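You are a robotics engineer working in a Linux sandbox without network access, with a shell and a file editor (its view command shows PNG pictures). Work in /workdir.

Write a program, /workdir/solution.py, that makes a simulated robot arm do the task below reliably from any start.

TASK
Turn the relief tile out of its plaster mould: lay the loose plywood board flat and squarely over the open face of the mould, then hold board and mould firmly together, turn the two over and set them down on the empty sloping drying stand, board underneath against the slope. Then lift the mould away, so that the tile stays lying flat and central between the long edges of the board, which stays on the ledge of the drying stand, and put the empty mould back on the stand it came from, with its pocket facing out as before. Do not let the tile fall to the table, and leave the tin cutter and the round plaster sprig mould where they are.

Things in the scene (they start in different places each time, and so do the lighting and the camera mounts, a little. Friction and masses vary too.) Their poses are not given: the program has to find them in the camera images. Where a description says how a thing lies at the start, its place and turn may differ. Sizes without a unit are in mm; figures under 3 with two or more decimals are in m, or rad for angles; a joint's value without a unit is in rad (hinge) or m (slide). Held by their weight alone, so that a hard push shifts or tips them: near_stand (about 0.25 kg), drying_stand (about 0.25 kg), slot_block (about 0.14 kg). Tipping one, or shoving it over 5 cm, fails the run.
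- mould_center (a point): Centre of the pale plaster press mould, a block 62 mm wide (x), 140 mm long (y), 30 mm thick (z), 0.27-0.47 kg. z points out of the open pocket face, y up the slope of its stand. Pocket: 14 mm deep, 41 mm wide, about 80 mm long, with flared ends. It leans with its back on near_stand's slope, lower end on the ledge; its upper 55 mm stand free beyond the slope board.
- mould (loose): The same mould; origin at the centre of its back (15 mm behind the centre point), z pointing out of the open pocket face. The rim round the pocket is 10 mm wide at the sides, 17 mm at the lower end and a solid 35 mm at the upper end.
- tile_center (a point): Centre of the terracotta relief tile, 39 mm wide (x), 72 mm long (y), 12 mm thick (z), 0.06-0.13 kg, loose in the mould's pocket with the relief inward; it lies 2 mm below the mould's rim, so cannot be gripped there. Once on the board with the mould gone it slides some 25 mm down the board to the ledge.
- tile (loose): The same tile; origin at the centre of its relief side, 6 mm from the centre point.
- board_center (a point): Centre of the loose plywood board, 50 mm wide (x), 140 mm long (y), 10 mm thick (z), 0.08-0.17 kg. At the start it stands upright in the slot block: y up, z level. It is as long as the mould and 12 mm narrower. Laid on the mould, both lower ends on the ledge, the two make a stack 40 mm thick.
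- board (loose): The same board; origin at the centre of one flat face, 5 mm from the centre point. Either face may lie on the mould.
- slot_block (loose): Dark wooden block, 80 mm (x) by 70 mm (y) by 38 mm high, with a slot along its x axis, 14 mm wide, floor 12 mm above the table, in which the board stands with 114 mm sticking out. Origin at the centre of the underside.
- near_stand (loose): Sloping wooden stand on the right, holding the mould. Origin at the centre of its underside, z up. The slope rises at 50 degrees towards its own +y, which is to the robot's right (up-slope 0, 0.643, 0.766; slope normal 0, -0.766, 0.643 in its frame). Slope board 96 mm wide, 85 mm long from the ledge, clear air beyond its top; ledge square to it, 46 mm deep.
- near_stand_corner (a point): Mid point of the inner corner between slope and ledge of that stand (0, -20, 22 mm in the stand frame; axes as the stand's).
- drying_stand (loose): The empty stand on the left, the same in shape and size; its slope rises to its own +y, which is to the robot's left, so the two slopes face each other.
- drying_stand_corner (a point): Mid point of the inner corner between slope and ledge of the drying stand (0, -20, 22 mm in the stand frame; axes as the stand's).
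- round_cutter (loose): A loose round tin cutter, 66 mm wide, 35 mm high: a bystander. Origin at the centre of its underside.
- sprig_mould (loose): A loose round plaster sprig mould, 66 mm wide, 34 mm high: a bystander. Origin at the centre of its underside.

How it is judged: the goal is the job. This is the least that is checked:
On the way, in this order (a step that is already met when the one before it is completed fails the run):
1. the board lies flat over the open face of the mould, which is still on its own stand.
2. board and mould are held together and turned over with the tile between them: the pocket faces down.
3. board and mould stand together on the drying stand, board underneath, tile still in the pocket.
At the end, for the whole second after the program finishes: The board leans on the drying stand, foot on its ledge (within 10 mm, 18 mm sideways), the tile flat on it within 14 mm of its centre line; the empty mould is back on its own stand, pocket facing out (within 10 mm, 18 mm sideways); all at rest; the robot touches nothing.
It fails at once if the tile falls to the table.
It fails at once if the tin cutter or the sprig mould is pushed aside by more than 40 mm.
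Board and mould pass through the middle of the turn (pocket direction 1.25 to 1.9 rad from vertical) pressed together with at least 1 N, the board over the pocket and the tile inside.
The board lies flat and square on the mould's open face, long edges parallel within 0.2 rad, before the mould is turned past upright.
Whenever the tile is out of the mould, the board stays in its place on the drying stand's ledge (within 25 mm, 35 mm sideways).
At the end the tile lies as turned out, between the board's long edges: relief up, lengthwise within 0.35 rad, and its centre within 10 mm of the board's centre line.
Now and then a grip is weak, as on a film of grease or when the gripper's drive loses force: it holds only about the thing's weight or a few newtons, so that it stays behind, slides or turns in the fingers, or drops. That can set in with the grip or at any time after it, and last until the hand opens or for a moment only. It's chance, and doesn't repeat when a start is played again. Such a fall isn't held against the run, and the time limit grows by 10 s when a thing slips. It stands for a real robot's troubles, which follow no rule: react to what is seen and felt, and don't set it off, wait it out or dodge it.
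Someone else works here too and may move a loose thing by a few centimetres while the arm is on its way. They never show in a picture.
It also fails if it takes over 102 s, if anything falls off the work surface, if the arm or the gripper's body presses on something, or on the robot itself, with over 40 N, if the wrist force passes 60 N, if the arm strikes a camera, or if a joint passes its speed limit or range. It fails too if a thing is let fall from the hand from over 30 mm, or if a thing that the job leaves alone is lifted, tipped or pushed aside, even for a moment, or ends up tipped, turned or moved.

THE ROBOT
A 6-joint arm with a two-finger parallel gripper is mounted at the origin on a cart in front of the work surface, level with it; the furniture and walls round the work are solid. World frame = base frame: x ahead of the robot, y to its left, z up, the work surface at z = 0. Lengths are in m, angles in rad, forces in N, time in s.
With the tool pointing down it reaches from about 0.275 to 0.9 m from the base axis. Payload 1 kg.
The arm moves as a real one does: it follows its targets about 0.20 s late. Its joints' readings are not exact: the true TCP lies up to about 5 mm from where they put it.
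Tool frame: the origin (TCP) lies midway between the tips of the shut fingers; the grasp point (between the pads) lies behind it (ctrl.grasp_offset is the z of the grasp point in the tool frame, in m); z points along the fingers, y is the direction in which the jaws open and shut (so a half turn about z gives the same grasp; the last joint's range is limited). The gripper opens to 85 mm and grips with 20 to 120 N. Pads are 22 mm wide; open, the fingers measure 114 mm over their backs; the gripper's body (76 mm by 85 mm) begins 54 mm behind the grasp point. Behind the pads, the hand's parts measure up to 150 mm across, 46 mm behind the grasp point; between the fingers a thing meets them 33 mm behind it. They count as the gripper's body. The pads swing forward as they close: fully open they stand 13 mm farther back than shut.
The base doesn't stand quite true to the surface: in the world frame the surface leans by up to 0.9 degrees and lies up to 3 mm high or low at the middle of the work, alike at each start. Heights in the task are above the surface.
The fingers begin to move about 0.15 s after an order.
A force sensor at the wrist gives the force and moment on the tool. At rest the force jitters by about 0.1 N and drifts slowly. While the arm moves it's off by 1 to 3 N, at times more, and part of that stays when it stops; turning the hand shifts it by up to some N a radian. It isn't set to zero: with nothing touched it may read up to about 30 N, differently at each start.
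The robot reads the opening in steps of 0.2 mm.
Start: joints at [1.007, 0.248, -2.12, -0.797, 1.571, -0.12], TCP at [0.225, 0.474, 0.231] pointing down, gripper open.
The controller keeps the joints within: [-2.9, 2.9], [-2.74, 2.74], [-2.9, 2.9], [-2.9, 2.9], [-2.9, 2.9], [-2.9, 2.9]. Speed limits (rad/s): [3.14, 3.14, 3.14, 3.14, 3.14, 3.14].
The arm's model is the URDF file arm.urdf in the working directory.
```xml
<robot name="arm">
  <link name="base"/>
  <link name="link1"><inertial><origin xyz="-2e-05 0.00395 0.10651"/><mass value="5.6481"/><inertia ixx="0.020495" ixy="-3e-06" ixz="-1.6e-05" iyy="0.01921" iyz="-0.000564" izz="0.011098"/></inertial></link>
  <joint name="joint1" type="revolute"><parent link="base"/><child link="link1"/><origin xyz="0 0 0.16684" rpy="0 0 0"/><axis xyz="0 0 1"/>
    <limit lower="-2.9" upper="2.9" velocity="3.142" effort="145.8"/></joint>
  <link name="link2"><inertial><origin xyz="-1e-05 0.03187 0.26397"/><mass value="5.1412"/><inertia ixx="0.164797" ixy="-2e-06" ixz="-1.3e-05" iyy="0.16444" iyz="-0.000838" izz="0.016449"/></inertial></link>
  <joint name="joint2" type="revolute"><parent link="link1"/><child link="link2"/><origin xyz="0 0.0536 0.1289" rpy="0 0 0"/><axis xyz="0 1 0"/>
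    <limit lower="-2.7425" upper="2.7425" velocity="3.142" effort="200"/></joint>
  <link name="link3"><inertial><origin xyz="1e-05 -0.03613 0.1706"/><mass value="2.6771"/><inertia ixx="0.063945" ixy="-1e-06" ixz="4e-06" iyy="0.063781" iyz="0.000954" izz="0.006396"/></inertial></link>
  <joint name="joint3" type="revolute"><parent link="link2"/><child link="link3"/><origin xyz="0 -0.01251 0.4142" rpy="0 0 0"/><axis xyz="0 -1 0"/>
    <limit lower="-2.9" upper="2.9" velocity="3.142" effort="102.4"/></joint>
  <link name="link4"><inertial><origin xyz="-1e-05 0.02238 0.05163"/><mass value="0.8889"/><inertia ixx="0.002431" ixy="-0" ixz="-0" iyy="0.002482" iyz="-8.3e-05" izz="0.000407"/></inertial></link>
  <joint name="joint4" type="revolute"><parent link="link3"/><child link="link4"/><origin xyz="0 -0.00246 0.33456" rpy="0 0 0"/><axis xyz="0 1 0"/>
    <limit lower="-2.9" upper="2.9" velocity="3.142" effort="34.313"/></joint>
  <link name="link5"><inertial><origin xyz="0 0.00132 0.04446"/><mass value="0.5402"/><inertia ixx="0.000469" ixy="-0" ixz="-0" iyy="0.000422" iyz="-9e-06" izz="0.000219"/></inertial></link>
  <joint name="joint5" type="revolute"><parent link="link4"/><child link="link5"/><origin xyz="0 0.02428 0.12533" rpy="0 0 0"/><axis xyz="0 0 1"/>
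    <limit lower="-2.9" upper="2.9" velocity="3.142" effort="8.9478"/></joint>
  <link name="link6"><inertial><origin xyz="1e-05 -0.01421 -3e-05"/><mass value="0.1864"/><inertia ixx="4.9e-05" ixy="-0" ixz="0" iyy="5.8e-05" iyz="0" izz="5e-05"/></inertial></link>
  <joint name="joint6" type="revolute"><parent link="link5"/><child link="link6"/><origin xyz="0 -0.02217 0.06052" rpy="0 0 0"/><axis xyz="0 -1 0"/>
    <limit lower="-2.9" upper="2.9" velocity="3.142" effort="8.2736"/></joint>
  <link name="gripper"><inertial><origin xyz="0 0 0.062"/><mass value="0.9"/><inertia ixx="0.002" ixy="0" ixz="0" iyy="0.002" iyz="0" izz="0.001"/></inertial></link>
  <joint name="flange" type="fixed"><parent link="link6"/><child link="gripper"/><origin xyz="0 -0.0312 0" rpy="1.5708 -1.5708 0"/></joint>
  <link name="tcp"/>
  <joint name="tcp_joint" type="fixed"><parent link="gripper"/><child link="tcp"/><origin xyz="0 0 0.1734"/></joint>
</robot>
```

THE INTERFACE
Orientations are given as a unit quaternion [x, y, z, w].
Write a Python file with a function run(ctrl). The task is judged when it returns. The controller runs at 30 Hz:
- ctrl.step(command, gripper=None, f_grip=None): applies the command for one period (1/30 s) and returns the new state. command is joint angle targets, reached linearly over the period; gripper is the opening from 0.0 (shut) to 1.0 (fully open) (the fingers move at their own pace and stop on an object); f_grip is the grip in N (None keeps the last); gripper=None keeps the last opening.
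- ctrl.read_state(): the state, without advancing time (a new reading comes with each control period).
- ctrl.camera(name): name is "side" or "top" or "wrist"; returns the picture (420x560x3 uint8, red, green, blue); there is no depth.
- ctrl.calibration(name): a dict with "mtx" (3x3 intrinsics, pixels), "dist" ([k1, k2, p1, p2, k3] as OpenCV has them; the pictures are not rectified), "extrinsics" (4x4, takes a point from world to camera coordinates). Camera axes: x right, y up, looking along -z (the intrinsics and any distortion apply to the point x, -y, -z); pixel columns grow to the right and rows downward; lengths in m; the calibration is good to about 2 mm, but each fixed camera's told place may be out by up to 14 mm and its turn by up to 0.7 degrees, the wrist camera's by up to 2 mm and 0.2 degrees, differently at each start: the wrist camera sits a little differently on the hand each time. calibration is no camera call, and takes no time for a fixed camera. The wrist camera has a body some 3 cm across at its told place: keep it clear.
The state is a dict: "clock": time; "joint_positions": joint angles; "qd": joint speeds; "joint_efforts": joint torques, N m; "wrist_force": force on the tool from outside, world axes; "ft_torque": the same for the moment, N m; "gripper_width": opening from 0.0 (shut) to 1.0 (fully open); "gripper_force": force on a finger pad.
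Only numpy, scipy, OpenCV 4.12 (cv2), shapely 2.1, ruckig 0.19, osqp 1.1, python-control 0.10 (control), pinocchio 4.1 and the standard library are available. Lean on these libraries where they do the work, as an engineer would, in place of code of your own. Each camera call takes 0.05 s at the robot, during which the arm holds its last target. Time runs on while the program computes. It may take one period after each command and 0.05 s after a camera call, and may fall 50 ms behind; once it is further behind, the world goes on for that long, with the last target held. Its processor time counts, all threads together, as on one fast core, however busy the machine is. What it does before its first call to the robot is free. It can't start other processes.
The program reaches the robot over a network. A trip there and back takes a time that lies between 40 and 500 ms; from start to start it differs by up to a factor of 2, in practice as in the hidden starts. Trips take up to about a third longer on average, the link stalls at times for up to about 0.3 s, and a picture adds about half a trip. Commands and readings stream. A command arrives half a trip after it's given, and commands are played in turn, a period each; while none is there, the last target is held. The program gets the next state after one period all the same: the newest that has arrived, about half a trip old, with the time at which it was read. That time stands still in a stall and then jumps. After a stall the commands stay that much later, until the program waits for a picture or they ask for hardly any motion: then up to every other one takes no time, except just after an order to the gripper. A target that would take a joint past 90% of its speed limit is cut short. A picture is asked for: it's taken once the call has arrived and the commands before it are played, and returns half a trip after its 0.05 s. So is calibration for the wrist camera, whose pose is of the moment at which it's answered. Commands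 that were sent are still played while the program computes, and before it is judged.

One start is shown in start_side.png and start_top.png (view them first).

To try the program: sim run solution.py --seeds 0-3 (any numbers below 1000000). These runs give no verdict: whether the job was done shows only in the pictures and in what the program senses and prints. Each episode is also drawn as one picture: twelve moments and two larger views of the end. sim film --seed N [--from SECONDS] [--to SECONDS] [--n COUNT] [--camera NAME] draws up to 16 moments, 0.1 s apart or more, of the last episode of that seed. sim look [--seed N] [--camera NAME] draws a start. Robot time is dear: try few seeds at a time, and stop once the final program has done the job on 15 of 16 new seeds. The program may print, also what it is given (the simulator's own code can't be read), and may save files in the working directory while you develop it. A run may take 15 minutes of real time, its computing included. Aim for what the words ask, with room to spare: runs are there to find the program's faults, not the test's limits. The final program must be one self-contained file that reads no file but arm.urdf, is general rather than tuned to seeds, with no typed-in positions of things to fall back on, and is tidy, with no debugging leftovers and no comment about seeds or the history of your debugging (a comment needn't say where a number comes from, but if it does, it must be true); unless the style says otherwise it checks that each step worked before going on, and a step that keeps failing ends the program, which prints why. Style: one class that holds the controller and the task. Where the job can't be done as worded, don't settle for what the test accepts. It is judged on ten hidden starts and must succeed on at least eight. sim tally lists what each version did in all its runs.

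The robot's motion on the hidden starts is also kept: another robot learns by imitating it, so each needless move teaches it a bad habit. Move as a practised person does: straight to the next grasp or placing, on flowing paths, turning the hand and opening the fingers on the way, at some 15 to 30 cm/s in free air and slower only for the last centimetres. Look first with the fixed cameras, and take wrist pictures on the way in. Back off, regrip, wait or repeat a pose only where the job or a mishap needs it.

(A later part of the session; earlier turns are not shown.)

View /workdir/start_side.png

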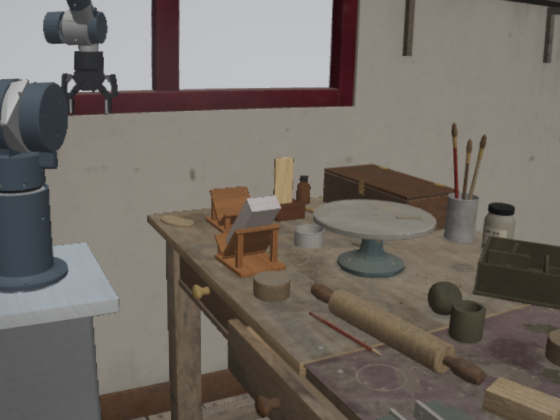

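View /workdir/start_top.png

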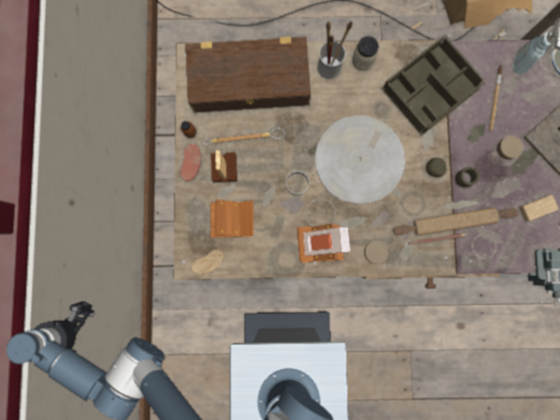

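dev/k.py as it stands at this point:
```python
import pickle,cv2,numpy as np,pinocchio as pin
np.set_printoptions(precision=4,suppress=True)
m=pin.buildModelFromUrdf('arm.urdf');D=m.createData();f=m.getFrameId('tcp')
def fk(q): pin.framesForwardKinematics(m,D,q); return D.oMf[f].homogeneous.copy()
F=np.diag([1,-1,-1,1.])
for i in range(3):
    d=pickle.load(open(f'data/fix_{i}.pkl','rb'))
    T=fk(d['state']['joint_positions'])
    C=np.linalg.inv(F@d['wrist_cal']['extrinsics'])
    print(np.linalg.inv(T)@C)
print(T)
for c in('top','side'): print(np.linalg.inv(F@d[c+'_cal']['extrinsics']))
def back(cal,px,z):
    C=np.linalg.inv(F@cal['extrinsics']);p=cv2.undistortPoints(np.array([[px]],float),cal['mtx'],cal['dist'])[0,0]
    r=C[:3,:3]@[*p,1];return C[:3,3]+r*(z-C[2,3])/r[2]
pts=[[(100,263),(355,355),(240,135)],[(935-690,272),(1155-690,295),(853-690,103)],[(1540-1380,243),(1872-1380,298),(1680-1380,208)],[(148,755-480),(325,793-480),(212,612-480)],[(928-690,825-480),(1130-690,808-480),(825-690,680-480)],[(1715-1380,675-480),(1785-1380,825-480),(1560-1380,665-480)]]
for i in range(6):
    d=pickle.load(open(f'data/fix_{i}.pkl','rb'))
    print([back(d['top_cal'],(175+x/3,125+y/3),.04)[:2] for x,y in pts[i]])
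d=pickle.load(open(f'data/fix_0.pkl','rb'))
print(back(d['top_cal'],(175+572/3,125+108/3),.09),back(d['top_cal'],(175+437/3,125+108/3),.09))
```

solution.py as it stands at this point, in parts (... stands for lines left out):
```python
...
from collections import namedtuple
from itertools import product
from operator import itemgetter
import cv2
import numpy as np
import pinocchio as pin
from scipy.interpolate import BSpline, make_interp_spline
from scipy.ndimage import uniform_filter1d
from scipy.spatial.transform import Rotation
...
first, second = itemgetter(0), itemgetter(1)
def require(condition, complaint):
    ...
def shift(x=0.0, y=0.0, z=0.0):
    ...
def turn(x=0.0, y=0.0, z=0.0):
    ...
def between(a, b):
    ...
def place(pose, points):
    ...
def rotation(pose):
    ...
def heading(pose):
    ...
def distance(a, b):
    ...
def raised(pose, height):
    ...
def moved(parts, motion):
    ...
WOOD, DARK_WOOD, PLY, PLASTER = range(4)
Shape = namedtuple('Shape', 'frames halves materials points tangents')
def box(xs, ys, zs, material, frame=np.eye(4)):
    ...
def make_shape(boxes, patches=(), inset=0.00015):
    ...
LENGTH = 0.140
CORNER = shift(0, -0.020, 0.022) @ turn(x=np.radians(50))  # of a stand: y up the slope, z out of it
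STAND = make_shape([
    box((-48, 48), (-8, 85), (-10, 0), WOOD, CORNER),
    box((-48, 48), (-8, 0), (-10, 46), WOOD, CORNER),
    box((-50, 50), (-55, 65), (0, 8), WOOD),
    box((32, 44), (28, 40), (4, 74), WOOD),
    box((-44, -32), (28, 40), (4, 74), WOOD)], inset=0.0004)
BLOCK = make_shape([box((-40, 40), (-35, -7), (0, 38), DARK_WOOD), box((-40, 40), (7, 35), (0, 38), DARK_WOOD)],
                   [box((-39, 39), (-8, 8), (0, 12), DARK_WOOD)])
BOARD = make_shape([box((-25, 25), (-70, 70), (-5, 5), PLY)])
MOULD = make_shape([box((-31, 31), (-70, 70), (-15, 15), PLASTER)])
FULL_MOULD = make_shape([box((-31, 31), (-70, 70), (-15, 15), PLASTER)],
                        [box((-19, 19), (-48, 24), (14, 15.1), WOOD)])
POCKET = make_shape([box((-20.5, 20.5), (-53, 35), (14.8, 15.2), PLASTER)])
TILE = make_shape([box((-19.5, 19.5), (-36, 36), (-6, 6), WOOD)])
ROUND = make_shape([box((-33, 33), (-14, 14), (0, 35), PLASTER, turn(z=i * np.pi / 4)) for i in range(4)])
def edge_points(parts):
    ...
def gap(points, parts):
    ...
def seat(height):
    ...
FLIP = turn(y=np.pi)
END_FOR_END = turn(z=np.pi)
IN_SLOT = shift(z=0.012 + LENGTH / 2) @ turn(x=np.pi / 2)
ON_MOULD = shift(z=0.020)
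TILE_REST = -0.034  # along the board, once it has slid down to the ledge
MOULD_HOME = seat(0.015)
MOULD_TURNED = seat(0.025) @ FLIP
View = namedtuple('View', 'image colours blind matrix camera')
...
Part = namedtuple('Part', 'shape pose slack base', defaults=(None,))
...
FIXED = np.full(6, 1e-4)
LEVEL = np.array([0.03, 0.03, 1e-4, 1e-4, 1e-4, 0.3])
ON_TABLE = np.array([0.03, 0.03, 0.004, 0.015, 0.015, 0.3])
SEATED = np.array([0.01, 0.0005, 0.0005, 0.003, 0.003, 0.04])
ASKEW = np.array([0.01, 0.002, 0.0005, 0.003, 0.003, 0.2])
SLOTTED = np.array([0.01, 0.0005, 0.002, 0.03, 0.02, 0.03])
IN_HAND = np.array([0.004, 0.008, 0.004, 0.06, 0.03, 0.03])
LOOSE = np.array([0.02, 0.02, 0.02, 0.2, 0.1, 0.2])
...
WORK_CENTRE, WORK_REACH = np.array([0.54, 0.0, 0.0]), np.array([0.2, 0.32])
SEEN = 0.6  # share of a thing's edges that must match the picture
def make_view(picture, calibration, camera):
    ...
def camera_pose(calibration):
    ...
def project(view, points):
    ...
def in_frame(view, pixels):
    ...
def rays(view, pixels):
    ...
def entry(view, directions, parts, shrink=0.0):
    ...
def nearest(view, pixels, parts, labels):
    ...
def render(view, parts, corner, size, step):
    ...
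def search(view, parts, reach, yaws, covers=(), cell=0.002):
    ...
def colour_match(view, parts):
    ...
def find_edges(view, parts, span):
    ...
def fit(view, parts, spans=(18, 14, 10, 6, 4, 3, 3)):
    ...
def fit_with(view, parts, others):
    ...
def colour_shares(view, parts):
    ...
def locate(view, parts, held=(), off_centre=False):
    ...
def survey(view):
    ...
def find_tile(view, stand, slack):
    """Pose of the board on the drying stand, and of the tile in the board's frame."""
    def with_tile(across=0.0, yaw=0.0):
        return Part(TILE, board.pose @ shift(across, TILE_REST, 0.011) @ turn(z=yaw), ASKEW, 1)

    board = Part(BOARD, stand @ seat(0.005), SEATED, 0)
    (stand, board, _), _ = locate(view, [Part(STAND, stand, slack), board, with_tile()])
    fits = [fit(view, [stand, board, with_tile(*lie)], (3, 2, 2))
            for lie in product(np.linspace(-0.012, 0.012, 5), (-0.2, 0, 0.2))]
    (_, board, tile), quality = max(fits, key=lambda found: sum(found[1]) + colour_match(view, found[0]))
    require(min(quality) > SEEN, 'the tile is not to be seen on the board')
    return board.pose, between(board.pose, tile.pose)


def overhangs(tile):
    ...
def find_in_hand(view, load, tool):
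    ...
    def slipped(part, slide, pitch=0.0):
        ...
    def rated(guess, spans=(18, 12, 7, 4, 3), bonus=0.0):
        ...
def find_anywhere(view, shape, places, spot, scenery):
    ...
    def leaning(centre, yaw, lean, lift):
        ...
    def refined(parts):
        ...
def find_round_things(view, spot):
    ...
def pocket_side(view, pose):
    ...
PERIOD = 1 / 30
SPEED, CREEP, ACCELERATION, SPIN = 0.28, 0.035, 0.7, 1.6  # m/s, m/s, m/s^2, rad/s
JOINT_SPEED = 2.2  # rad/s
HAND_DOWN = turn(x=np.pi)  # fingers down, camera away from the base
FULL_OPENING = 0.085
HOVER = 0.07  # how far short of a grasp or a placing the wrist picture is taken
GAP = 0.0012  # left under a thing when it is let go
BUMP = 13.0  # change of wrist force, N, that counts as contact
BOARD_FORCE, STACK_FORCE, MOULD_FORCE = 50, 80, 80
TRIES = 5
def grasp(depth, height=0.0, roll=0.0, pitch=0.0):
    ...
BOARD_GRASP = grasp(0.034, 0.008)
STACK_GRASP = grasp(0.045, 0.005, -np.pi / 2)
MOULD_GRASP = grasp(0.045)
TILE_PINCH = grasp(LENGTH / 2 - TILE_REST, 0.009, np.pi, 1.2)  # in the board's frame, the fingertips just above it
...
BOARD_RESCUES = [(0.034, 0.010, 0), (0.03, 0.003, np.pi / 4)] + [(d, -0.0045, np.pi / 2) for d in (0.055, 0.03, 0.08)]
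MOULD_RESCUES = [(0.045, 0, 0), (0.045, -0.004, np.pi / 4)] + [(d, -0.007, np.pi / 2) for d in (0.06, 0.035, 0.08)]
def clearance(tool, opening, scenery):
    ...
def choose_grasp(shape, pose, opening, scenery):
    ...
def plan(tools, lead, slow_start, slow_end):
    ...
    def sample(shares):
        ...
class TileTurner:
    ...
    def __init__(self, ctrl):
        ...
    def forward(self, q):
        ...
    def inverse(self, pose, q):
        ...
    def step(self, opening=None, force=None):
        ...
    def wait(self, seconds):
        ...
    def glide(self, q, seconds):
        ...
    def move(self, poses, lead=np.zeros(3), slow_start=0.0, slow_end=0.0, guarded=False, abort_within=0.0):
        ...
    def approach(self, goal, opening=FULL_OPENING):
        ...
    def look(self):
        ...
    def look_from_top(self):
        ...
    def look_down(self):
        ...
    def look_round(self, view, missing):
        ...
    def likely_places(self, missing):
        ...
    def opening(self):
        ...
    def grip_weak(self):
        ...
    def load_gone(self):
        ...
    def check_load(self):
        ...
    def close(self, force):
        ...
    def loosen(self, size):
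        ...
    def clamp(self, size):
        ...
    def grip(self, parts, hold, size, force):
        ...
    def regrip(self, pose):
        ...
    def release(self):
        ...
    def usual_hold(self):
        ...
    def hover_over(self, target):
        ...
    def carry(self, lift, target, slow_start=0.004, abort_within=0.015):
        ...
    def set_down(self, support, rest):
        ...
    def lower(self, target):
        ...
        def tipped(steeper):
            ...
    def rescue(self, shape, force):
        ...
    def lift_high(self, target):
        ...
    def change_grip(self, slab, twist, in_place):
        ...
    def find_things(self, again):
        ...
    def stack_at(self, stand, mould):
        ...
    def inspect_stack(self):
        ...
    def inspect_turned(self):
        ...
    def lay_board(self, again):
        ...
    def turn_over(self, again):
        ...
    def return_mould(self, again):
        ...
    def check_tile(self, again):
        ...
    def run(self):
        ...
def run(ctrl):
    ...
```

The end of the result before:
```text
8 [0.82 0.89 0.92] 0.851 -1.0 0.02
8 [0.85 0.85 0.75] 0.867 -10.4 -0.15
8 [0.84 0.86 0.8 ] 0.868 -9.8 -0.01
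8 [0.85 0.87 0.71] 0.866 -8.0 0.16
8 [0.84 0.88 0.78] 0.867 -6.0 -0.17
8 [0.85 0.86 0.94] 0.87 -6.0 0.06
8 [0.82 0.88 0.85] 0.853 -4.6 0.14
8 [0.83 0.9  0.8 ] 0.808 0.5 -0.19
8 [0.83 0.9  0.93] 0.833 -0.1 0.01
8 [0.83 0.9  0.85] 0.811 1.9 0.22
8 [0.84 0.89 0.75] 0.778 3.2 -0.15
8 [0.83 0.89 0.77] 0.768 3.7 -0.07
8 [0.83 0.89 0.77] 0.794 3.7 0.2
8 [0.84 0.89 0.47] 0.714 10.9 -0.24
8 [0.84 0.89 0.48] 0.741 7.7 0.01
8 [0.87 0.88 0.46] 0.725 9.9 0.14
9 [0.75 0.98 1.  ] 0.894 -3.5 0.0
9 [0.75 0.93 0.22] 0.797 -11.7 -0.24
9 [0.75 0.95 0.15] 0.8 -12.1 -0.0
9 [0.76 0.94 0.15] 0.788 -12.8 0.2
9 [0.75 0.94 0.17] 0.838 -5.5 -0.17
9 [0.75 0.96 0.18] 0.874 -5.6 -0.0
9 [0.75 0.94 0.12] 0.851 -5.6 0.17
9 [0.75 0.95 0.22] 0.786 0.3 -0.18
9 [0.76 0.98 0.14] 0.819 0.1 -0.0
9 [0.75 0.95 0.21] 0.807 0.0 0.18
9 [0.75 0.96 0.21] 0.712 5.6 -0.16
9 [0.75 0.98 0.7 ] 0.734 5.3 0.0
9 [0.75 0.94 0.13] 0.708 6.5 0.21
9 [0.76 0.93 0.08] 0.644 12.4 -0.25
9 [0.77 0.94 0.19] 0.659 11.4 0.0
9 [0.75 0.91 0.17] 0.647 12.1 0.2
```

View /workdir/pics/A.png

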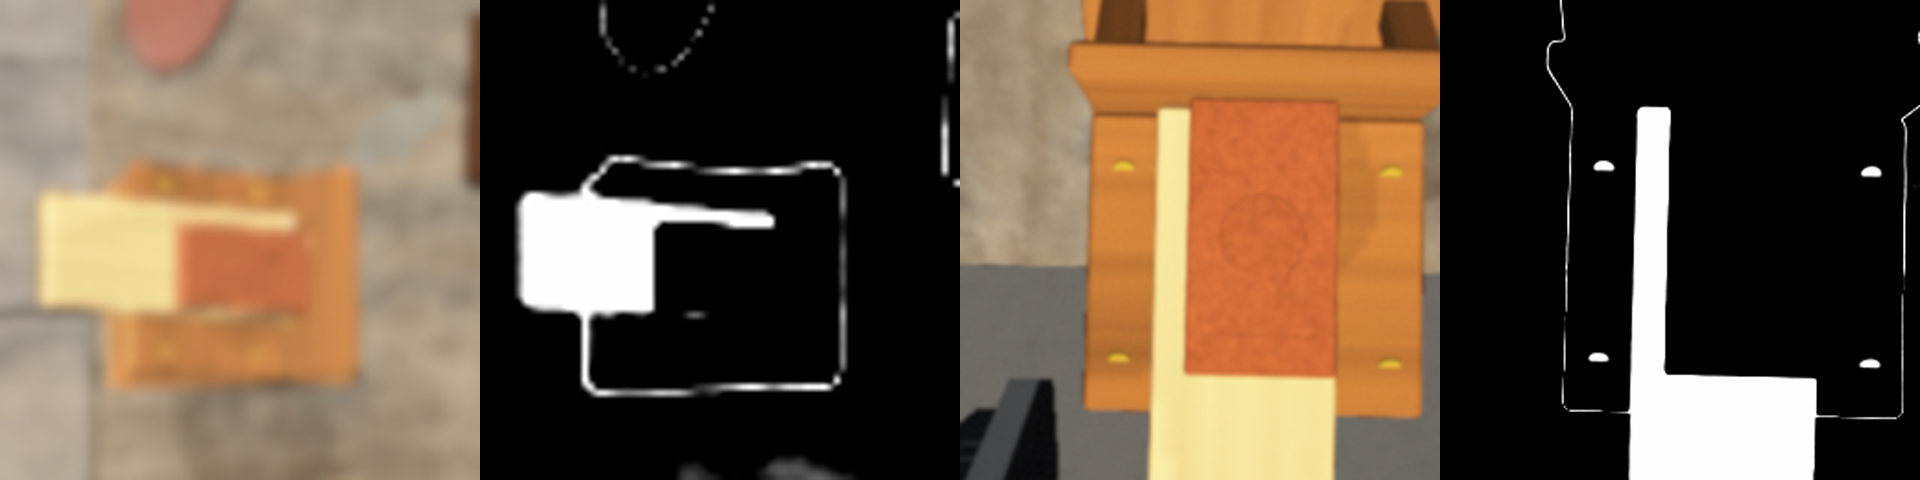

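```bash
cd /workdir && python - <<'E'
v=open('dev/vision.py').read()
a="""    fits = [fit(view, [stand, board, with_tile(*lie)], (3, 2, 2))
"""
b="""    span = max(3, round(0.005 * view.matrix[0, 0] / distance(view.camera, board.pose)))
    fits = [fit(view, [stand, board, with_tile(*lie)], (span, span // 2 + 1, 2))
"""
assert a in v
open('dev/vision.py','w').write(v.replace(a,b))
E
cat dev/vision.py dev/task.py > solution.py; python - <<'E'
import sys,pickle;sys.path[:0]=['/workdir']
import numpy as np,solution as S
WC=pickle.load(open('data/fix_0.pkl','rb'))['wrist_cal']
log,fits,shots,cal=pickle.load(open('data/r_1341176.pkl','rb'))
fs=[x for x in fits if x[0]==9];v=S.make_view(shots[9][1],WC,fs[0][1])
b,t=S.find_tile(v,fs[0][3][0][1],S.ON_TABLE);print(t[:3,3]*1000,S.rotation(t))
E
echo '{}' > dev/faults.json; awk 'length>120' solution.py; python -m pyflakes solution.py 2>/dev/null; sed -n '/def check_tile/,$p' solution.py; sed -n '/^def find_tile/,/^def find_anywhere/p' solution.py; cp solution.py dev/final_candidate.py; sim run solution.py --seeds 200-207 2>&1 | tail -60
```

```text
[ -3.47630215 -35.12985094  10.98261596] [-3.26880058e-05  1.43058532e-04  1.43909854e-03]
    def check_tile(self, again):
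        """Check how the tile lies. If a mishap has left it askew, square it between the fingers."""
        if not again:
            _, tile = find_tile(self.look_from_top(), self.dry, LEVEL)
            require(not overhangs(tile), 'the tile seems to reach over the edge of the board')
        else:
            hover = self.dry @ seat(0.005) @ TILE_PINCH @ shift(z=-HOVER)
            if distance(self.pose, hover) > 0.03:
                self.move([raised(self.pose, 0.08), raised(hover, 0.13), hover])
            board, tile = find_tile(self.look(), self.dry, ON_TABLE)
            if overhangs(tile):
                if self.move([board @ TILE_PINCH @ shift(y=-self.jaw_middle)], slow_end=0.005, guarded=True):
                    self.step(0.040, 20)
                    self.wait(1.2)
                    self.release()
                self.move([hover])
                _, tile = find_tile(self.look(), self.dry, ON_TABLE)
            require(not overhangs(tile), 'the tile still lies askew')
        print(f'Done: the tile lies {1000 * tile[0, 3]:+.1f} mm and {rotation(tile)[2]:+.2f} rad off the centre line.')

    def run(self):
        for step in (self.find_things, self.lay_board, self.turn_over, self.return_mould, self.check_tile):
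            for attempt in range(TRIES):
                try:
                    step(again=attempt > 0)
                    break
                except RuntimeError as trouble:
                    print(f'{self.state["clock"]:.1f} s, {step.__name__}: {trouble}.')
                    if self.load or attempt == TRIES - 1:
                        print(f'Stopping: {step.__name__} cannot be completed.')
                        return


def run(ctrl):
    TileTurner(ctrl).run()
def find_tile(view, stand, slack):
    """Pose of the board on the drying stand, and of the tile in the board's frame."""
    def with_tile(across=0.0, yaw=0.0):
        return Part(TILE, board.pose @ shift(across, TILE_REST, 0.011) @ turn(z=yaw), ASKEW, 1)

    board = Part(BOARD, stand @ seat(0.005), SEATED, 0)
    (stand, board, _), _ = locate(view, [Part(STAND, stand, slack), board, with_tile()])
    span = max(3, round(0.005 * view.matrix[0, 0] / distance(view.camera, board.pose)))
    fits = [fit(view, [stand, board, with_tile(*lie)], (span, span // 2 + 1, 2))
            for lie in product(np.linspace(-0.012, 0.012, 5), (-0.2, 0, 0.2))]
    (_, board, tile), quality = max(fits, key=lambda found: sum(found[1]) + colour_match(view, found[0]))
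    require(min(quality) > SEEN, 'the tile is not to be seen on the board')
    return board.pose, between(board.pose, tile.pose)


def overhangs(tile):
    """Whether a tile with this pose in the board's frame reaches over a long edge."""
    return np.abs(place(tile, TILE.points)[:, 0]).max() > 0.026


def find_in_hand(view, load, tool):
    """Fit the held parts, allowing for their having slid or turned between the pads."""
    def slipped(part, slide, pitch=0.0):
        pads = tool @ shift(z=-0.015)
        return part._replace(pose=pads @ turn(y=pitch) @ shift(z=slide) @ between(pads, part.pose))

    def rated(guess, spans=(18, 12, 7, 4, 3), bonus=0.0):
        parts, quality = fit(view, guess, spans)
        return np.mean(quality) + 0.3 * colour_match(view, parts) + bonus, parts, min(quality)

    results = [rated(moved(load, shift(*side * tool[:3, 1])), (12, 7, 4, 3), 0.04) for side in (-0.002, 0, 0.002)]
    results += [rated([slipped(part, slide) for part in load]) for slide in (0.007, 0.014, 0.022)]
    if max(results, key=first)[2] < 0.85:
        slides = (0.0, 0.011, 0.022)
        if len(load) == 1:
            guesses = [[slipped(load[0], *slip)] for slip in product(slides, np.linspace(-0.5, 0.8, 14))]
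        else:
            guesses = [list(map(slipped, load, pair)) for pair in product(slides, slides)]
        rough = sorted((rated(guess, (18, 12, 7, 4)) for guess in guesses), key=first)
        results += [rated(parts, bonus=-0.03) for _, parts, _ in rough[-4:]]
    return max(results, key=first)[1]


def find_anywhere(view, shape, places, spot, scenery):
seed 200: ran (29.18 s, 0.85 s of it while the program computed)
  peaks (forces smoothed over 0.04 s; joint_speed as a share of its limit): {'wrist_N': 8.66, 'joint_speed': 0.51}
  printed:
    Done: the tile lies +2.0 mm and +0.01 rad off the centre line.
seed 201: ran (28.12 s, 0.85 s of it while the program computed)
  peaks (forces smoothed over 0.04 s; joint_speed as a share of its limit): {'wrist_N': 6.54, 'joint_speed': 0.51}
  printed:
    Done: the tile lies +3.0 mm and -0.01 rad off the centre line.
seed 202: ran (28.85 s, 0.91 s of it while the program computed)
  peaks (forces smoothed over 0.04 s; joint_speed as a share of its limit): {'wrist_N': 7.45, 'joint_speed': 0.51}
  printed:
    Done: the tile lies +1.9 mm and +0.02 rad off the centre line.
seed 203: ran (29.63 s, 0.82 s of it while the program computed)
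  peaks (forces smoothed over 0.04 s; joint_speed as a share of its limit): {'wrist_N': 6.71, 'joint_speed': 0.51}; upsets: ['drying_stand was moved 23 mm at 11.0 s']
  printed:
    Done: the tile lies -0.0 mm and +0.03 rad off the centre line.
seed 204: ran (31.81 s, 1.24 s of it while the program computed)
  peaks (forces smoothed over 0.04 s; joint_speed as a share of its limit): {'wrist_N': 8.25, 'joint_speed': 0.51}
  printed:
    Done: the tile lies +2.9 mm and +0.02 rad off the centre line.
seed 205: ran (29.77 s, 0.8 s of it while the program computed)
  peaks (forces smoothed over 0.04 s; joint_speed as a share of its limit): {'wrist_N': 8.03, 'joint_speed': 0.51}; upsets: ['drying_stand was moved 21 mm at 4.8 s']
  printed:
    Done: the tile lies +1.2 mm and +0.02 rad off the centre line.
seed 206: ran (28.64 s, 1.0 s of it while the program computed)
  peaks (forces smoothed over 0.04 s; joint_speed as a share of its limit): {'wrist_N': 6.42, 'joint_speed': 0.51}; upsets: ['drying_stand was moved 22 mm at 5.2 s']
  printed:
    Done: the tile lies +0.7 mm and +0.02 rad off the centre line.
seed 207: ran (28.67 s, 1.18 s of it while the program computed)
  peaks (forces smoothed over 0.04 s; joint_speed as a share of its limit): {'wrist_N': 8.21, 'joint_speed': 0.51}; upsets: ['drying_stand was moved 16 mm at 2.3 s']
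  printed:
    Done: the tile lies +1.7 mm and +0.01 rad off the centre line.
seed 200 drawn, picture: /workdir/pics/film_63_200.png
seed 201 drawn, picture: /workdir/pics/film_63_201.png
seed 202 drawn, picture: /workdir/pics/film_63_202.png
seed 203 drawn, picture: /workdir/pics/film_63_203.png
seed 204 drawn, picture: /workdir/pics/film_63_204.png
seed 205 drawn, picture: /workdir/pics/film_63_205.png
seed 206 drawn, picture: /workdir/pics/film_63_206.png
seed 207 drawn, picture: /workdir/pics/film_63_207.png
8 run
```

```bash
cd /workdir && sim run solution.py --seeds 208-215 2>&1 | tail -60; python - <<'E'
import cv2,glob,numpy as np
for name,seeds in (('E1',range(200,208)),('E2',range(208,216))):
    ims=[]
    for s in seeds:
        im=cv2.imread(sorted(glob.glob(f'pics/film_*_{s}.png'))[-1])[675:]
        o=np.hstack([im[:,:600],cv2.resize(im[110:335,770:1070],(600,450),interpolation=cv2.INTER_CUBIC)])
        o=cv2.resize(o,None,fx=.8,fy=.8,interpolation=cv2.INTER_AREA);cv2.putText(o,str(s),(490,30),0,.9,(255,255,255),2);ims.append(o)
    cv2.imwrite(f'pics/{name}.png',np.vstack([np.hstack(ims[i:i+2]) for i in range(0,8,2)]))
E
```

View /workdir/pics/E1.png

View /workdir/pics/E2.png

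```text
seed 208: ran (29.06 s, 1.15 s of it while the program computed)
  peaks (forces smoothed over 0.04 s; joint_speed as a share of its limit): {'wrist_N': 8.2, 'joint_speed': 0.51}
  printed:
    Done: the tile lies +0.8 mm and +0.02 rad off the centre line.
seed 209: ran (30.34 s, 1.26 s of it while the program computed)
  peaks (forces smoothed over 0.04 s; joint_speed as a share of its limit): {'wrist_N': 6.58, 'joint_speed': 0.51}
  printed:
    Done: the tile lies +1.6 mm and +0.01 rad off the centre line.
seed 210: ran (30.33 s, 1.19 s of it while the program computed)
  peaks (forces smoothed over 0.04 s; joint_speed as a share of its limit): {'wrist_N': 7.5, 'joint_speed': 0.51}; upsets: ['drying_stand was moved 23 mm at 5.9 s']
  printed:
    Done: the tile lies +1.2 mm and +0.01 rad off the centre line.
seed 211: ran (29.27 s, 1.12 s of it while the program computed)
  peaks (forces smoothed over 0.04 s; joint_speed as a share of its limit): {'wrist_N': 7.27, 'joint_speed': 0.51}; upsets: ['drying_stand was moved 22 mm at 5.2 s']
  printed:
    Done: the tile lies +1.8 mm and +0.00 rad off the centre line.
seed 212: ran (30.26 s, 0.88 s of it while the program computed)
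  peaks (forces smoothed over 0.04 s; joint_speed as a share of its limit): {'wrist_N': 7.25, 'joint_speed': 0.51}
  printed:
    Done: the tile lies +1.3 mm and +0.02 rad off the centre line.
seed 213: ran (31.37 s, 0.86 s of it while the program computed)
  peaks (forces smoothed over 0.04 s; joint_speed as a share of its limit): {'wrist_N': 7.48, 'joint_speed': 0.51}
  printed:
    Done: the tile lies +1.7 mm and +0.01 rad off the centre line.
seed 214: ran (31.09 s, 1.03 s of it while the program computed)
  peaks (forces smoothed over 0.04 s; joint_speed as a share of its limit): {'wrist_N': 8.16, 'joint_speed': 0.52}; upsets: ['drying_stand was moved 24 mm at 2.9 s']
  printed:
    Done: the tile lies +2.6 mm and +0.01 rad off the centre line.
seed 215: ran (30.07 s, 1.04 s of it while the program computed)
  peaks (forces smoothed over 0.04 s; joint_speed as a share of its limit): {'wrist_N': 8.25, 'joint_speed': 0.51}; upsets: ['drying_stand was moved 25 mm at 2.8 s']
  printed:
    Done: the tile lies +2.2 mm and +0.01 rad off the centre line.
seed 208 drawn, picture: /workdir/pics/film_71_208.png
seed 209 drawn, picture: /workdir/pics/film_71_209.png
seed 210 drawn, picture: /workdir/pics/film_71_210.png
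seed 211 drawn, picture: /workdir/pics/film_71_211.png
seed 212 drawn, picture: /workdir/pics/film_71_212.png
seed 213 drawn, picture: /workdir/pics/film_71_213.png
seed 214 drawn, picture: /workdir/pics/film_71_214.png
seed 215 drawn, picture: /workdir/pics/film_71_215.png
8 run
```

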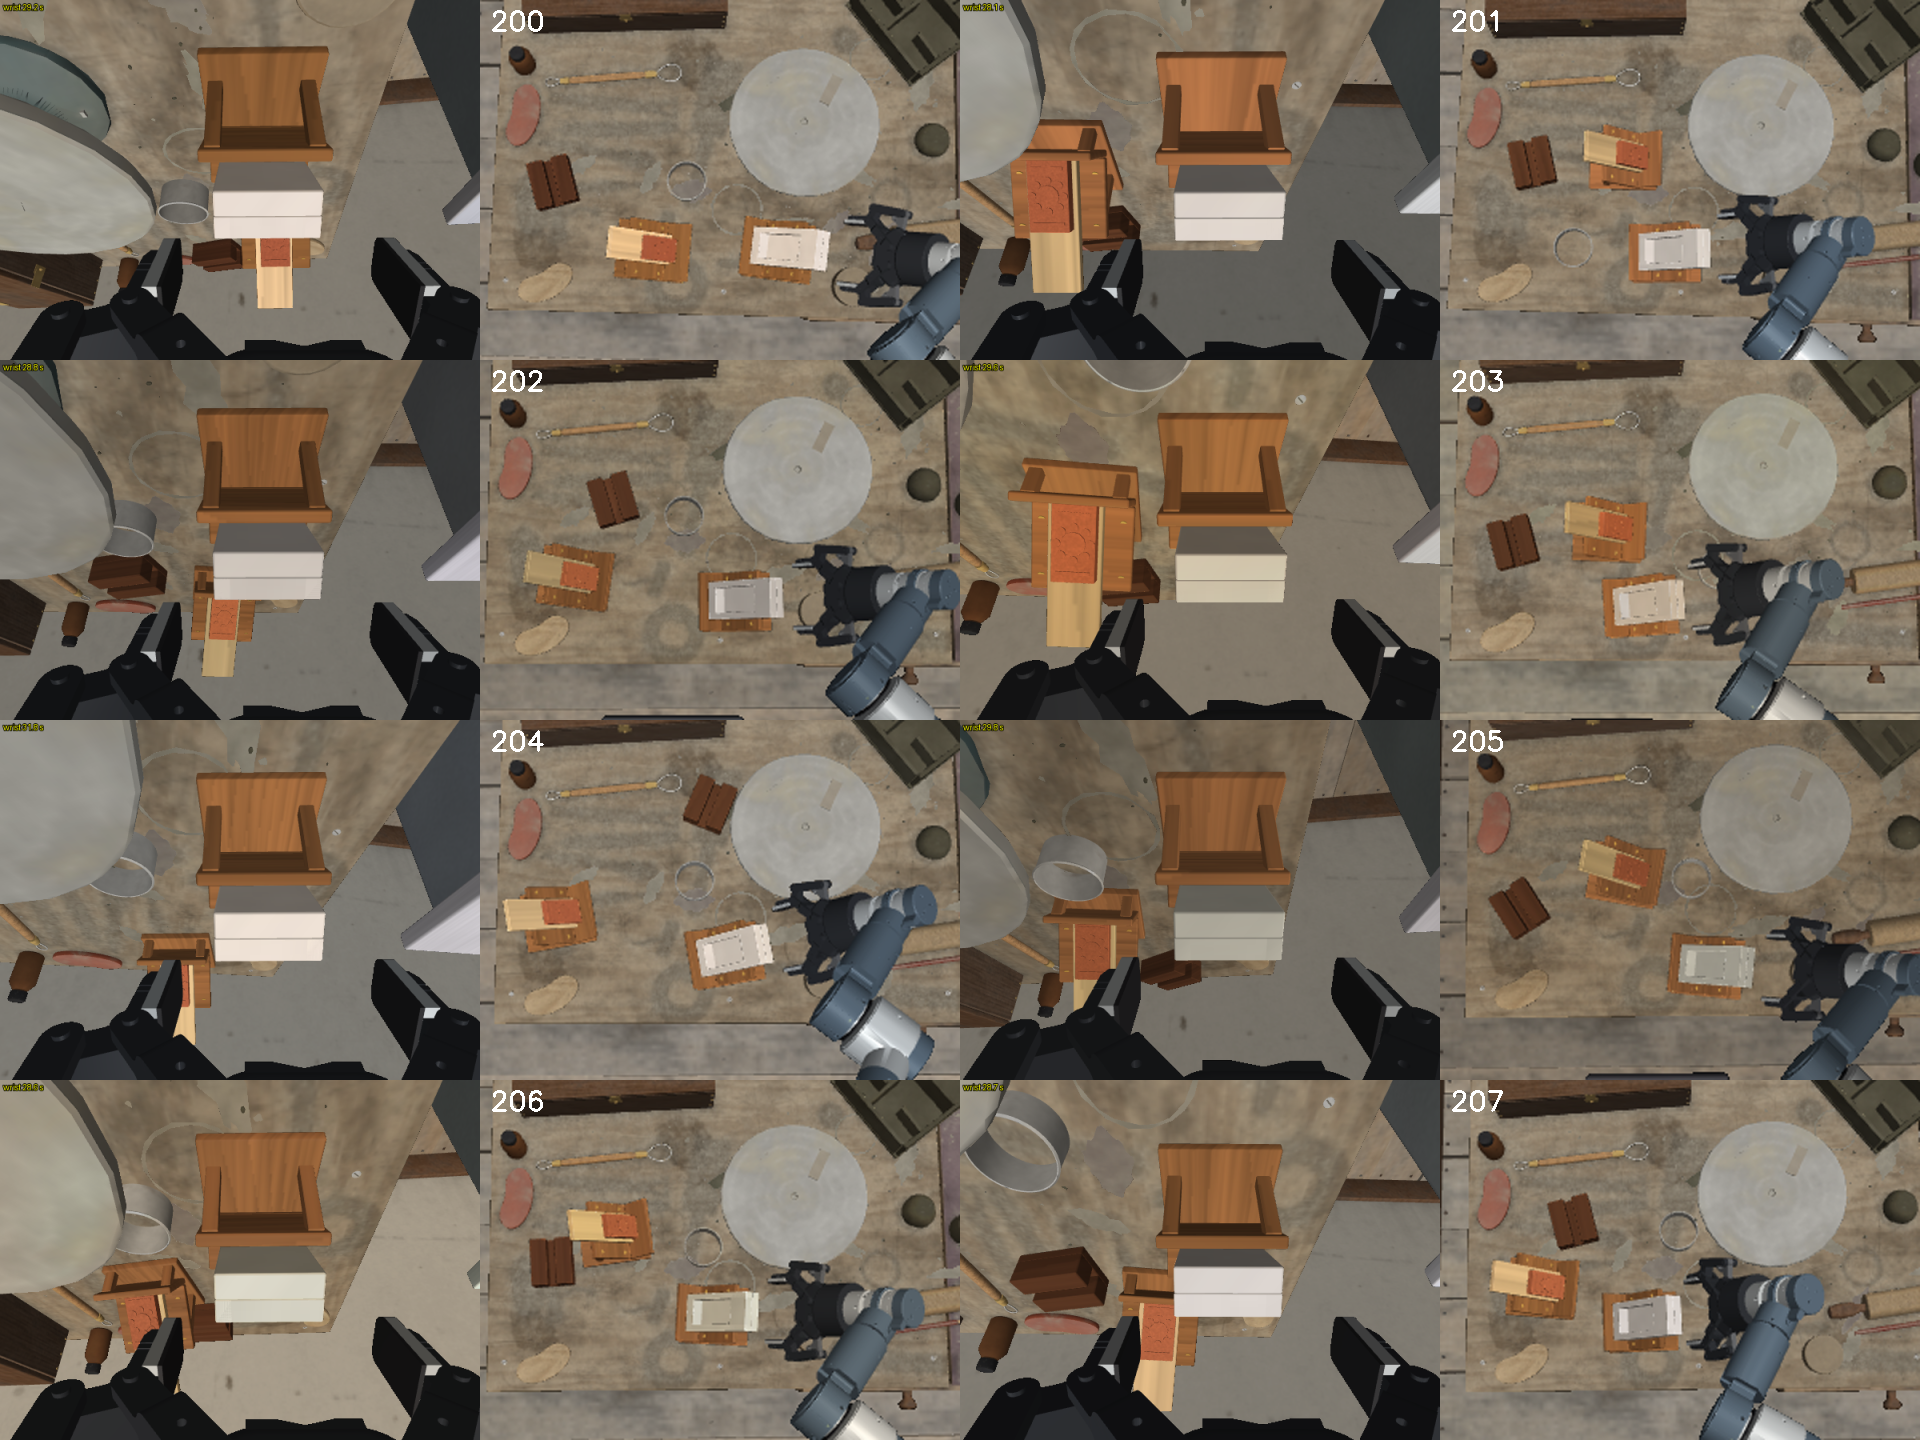

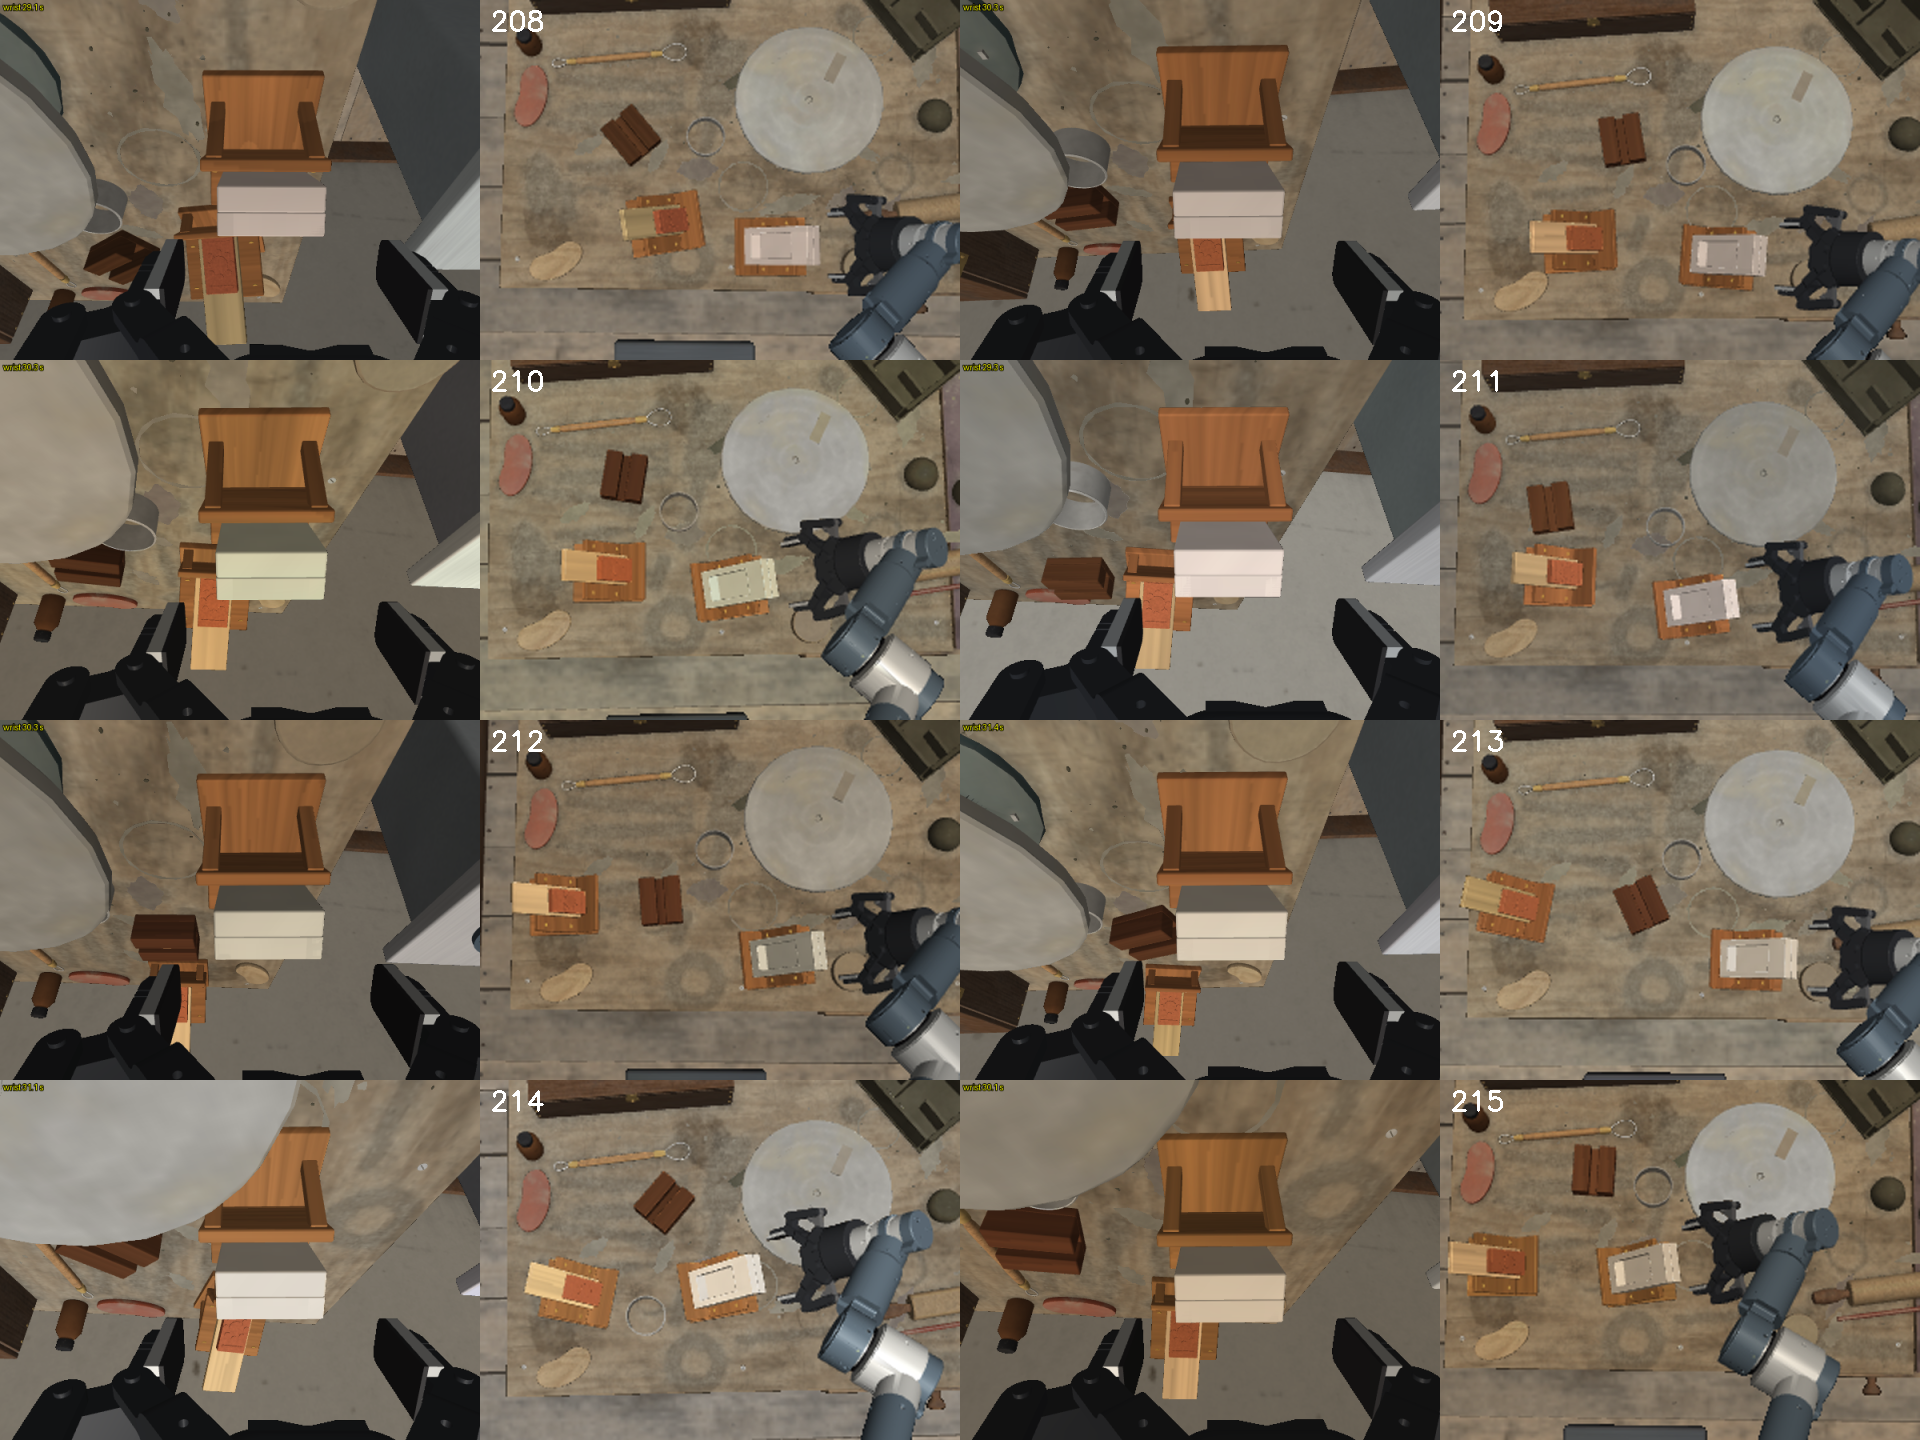

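```bash
cd /workdir && sim tally 2>&1 | tail -30; cmp solution.py dev/final_candidate.py && wc -l solution.py; grep -n -i -E 'seed|debug|pickle|open\(' solution.py; sim film --seed 214 --from 8 --to 30 --n 16 --camera side
```

View /workdir/pics/film_71_214.png

```text
version 1, dev/probe0.py: 6 runs, on seeds 0-5; peak wrist force 0 N, highest fall 0 mm, largest shift of a thing to be left alone 0 mm
version 2, dev/probe1.py: 1 runs, on seeds 0; peak wrist force 1 N, highest fall 0 mm, largest shift of a thing to be left alone 0 mm
version 3, dev/rec.py: 7 runs, on seeds 0-6; peak wrist force 9 N, highest fall 87 mm, largest shift of a thing to be left alone 1 mm
version 4, dev/rec.py: 4 runs, on seeds 8,15,20,43; peak wrist force 7 N, highest fall 4 mm, largest shift of a thing to be left alone 1 mm
version 5, dev/rec.py: 8 runs, on seeds 0-5; peak wrist force 28 N, highest fall 550 mm, largest shift of a thing to be left alone 89 mm
version 6, dev/rec.py: 19 runs, on seeds 0,3-5,100-107; peak wrist force 37 N, highest fall 535 mm, largest shift of a thing to be left alone 3 mm
version 7, dev/rec.py: 5 runs, on seeds 101,104-105; peak wrist force 10 N, highest fall 9 mm, largest shift of a thing to be left alone 2 mm
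version 8, dev/rec.py: 3 runs, on seeds 101,104-105; peak wrist force 13 N, highest fall 4 mm, largest shift of a thing to be left alone 0 mm
version 9, dev/rec.py: 2 runs, on seeds 104-105; peak wrist force 8 N, highest fall 4 mm, largest shift of a thing to be left alone 0 mm
version 10, solution.py as it stands: 16 runs, on seeds 200-215; peak wrist force 9 N, highest fall 4 mm, largest shift of a thing to be left alone 1 mm
1056 solution.py
picture: /workdir/pics/part_0_214.png
```

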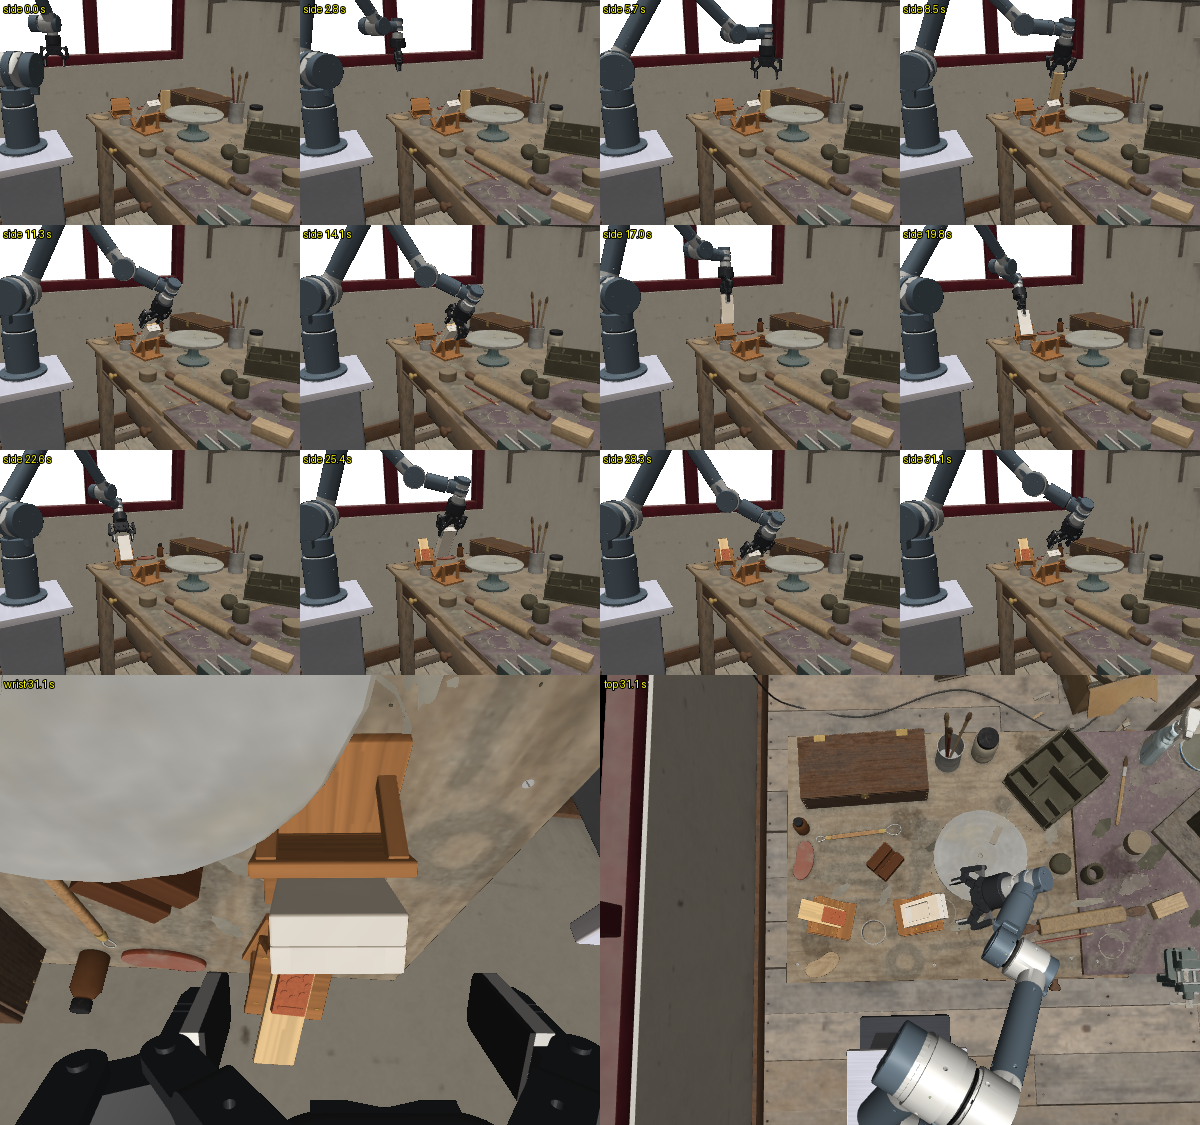

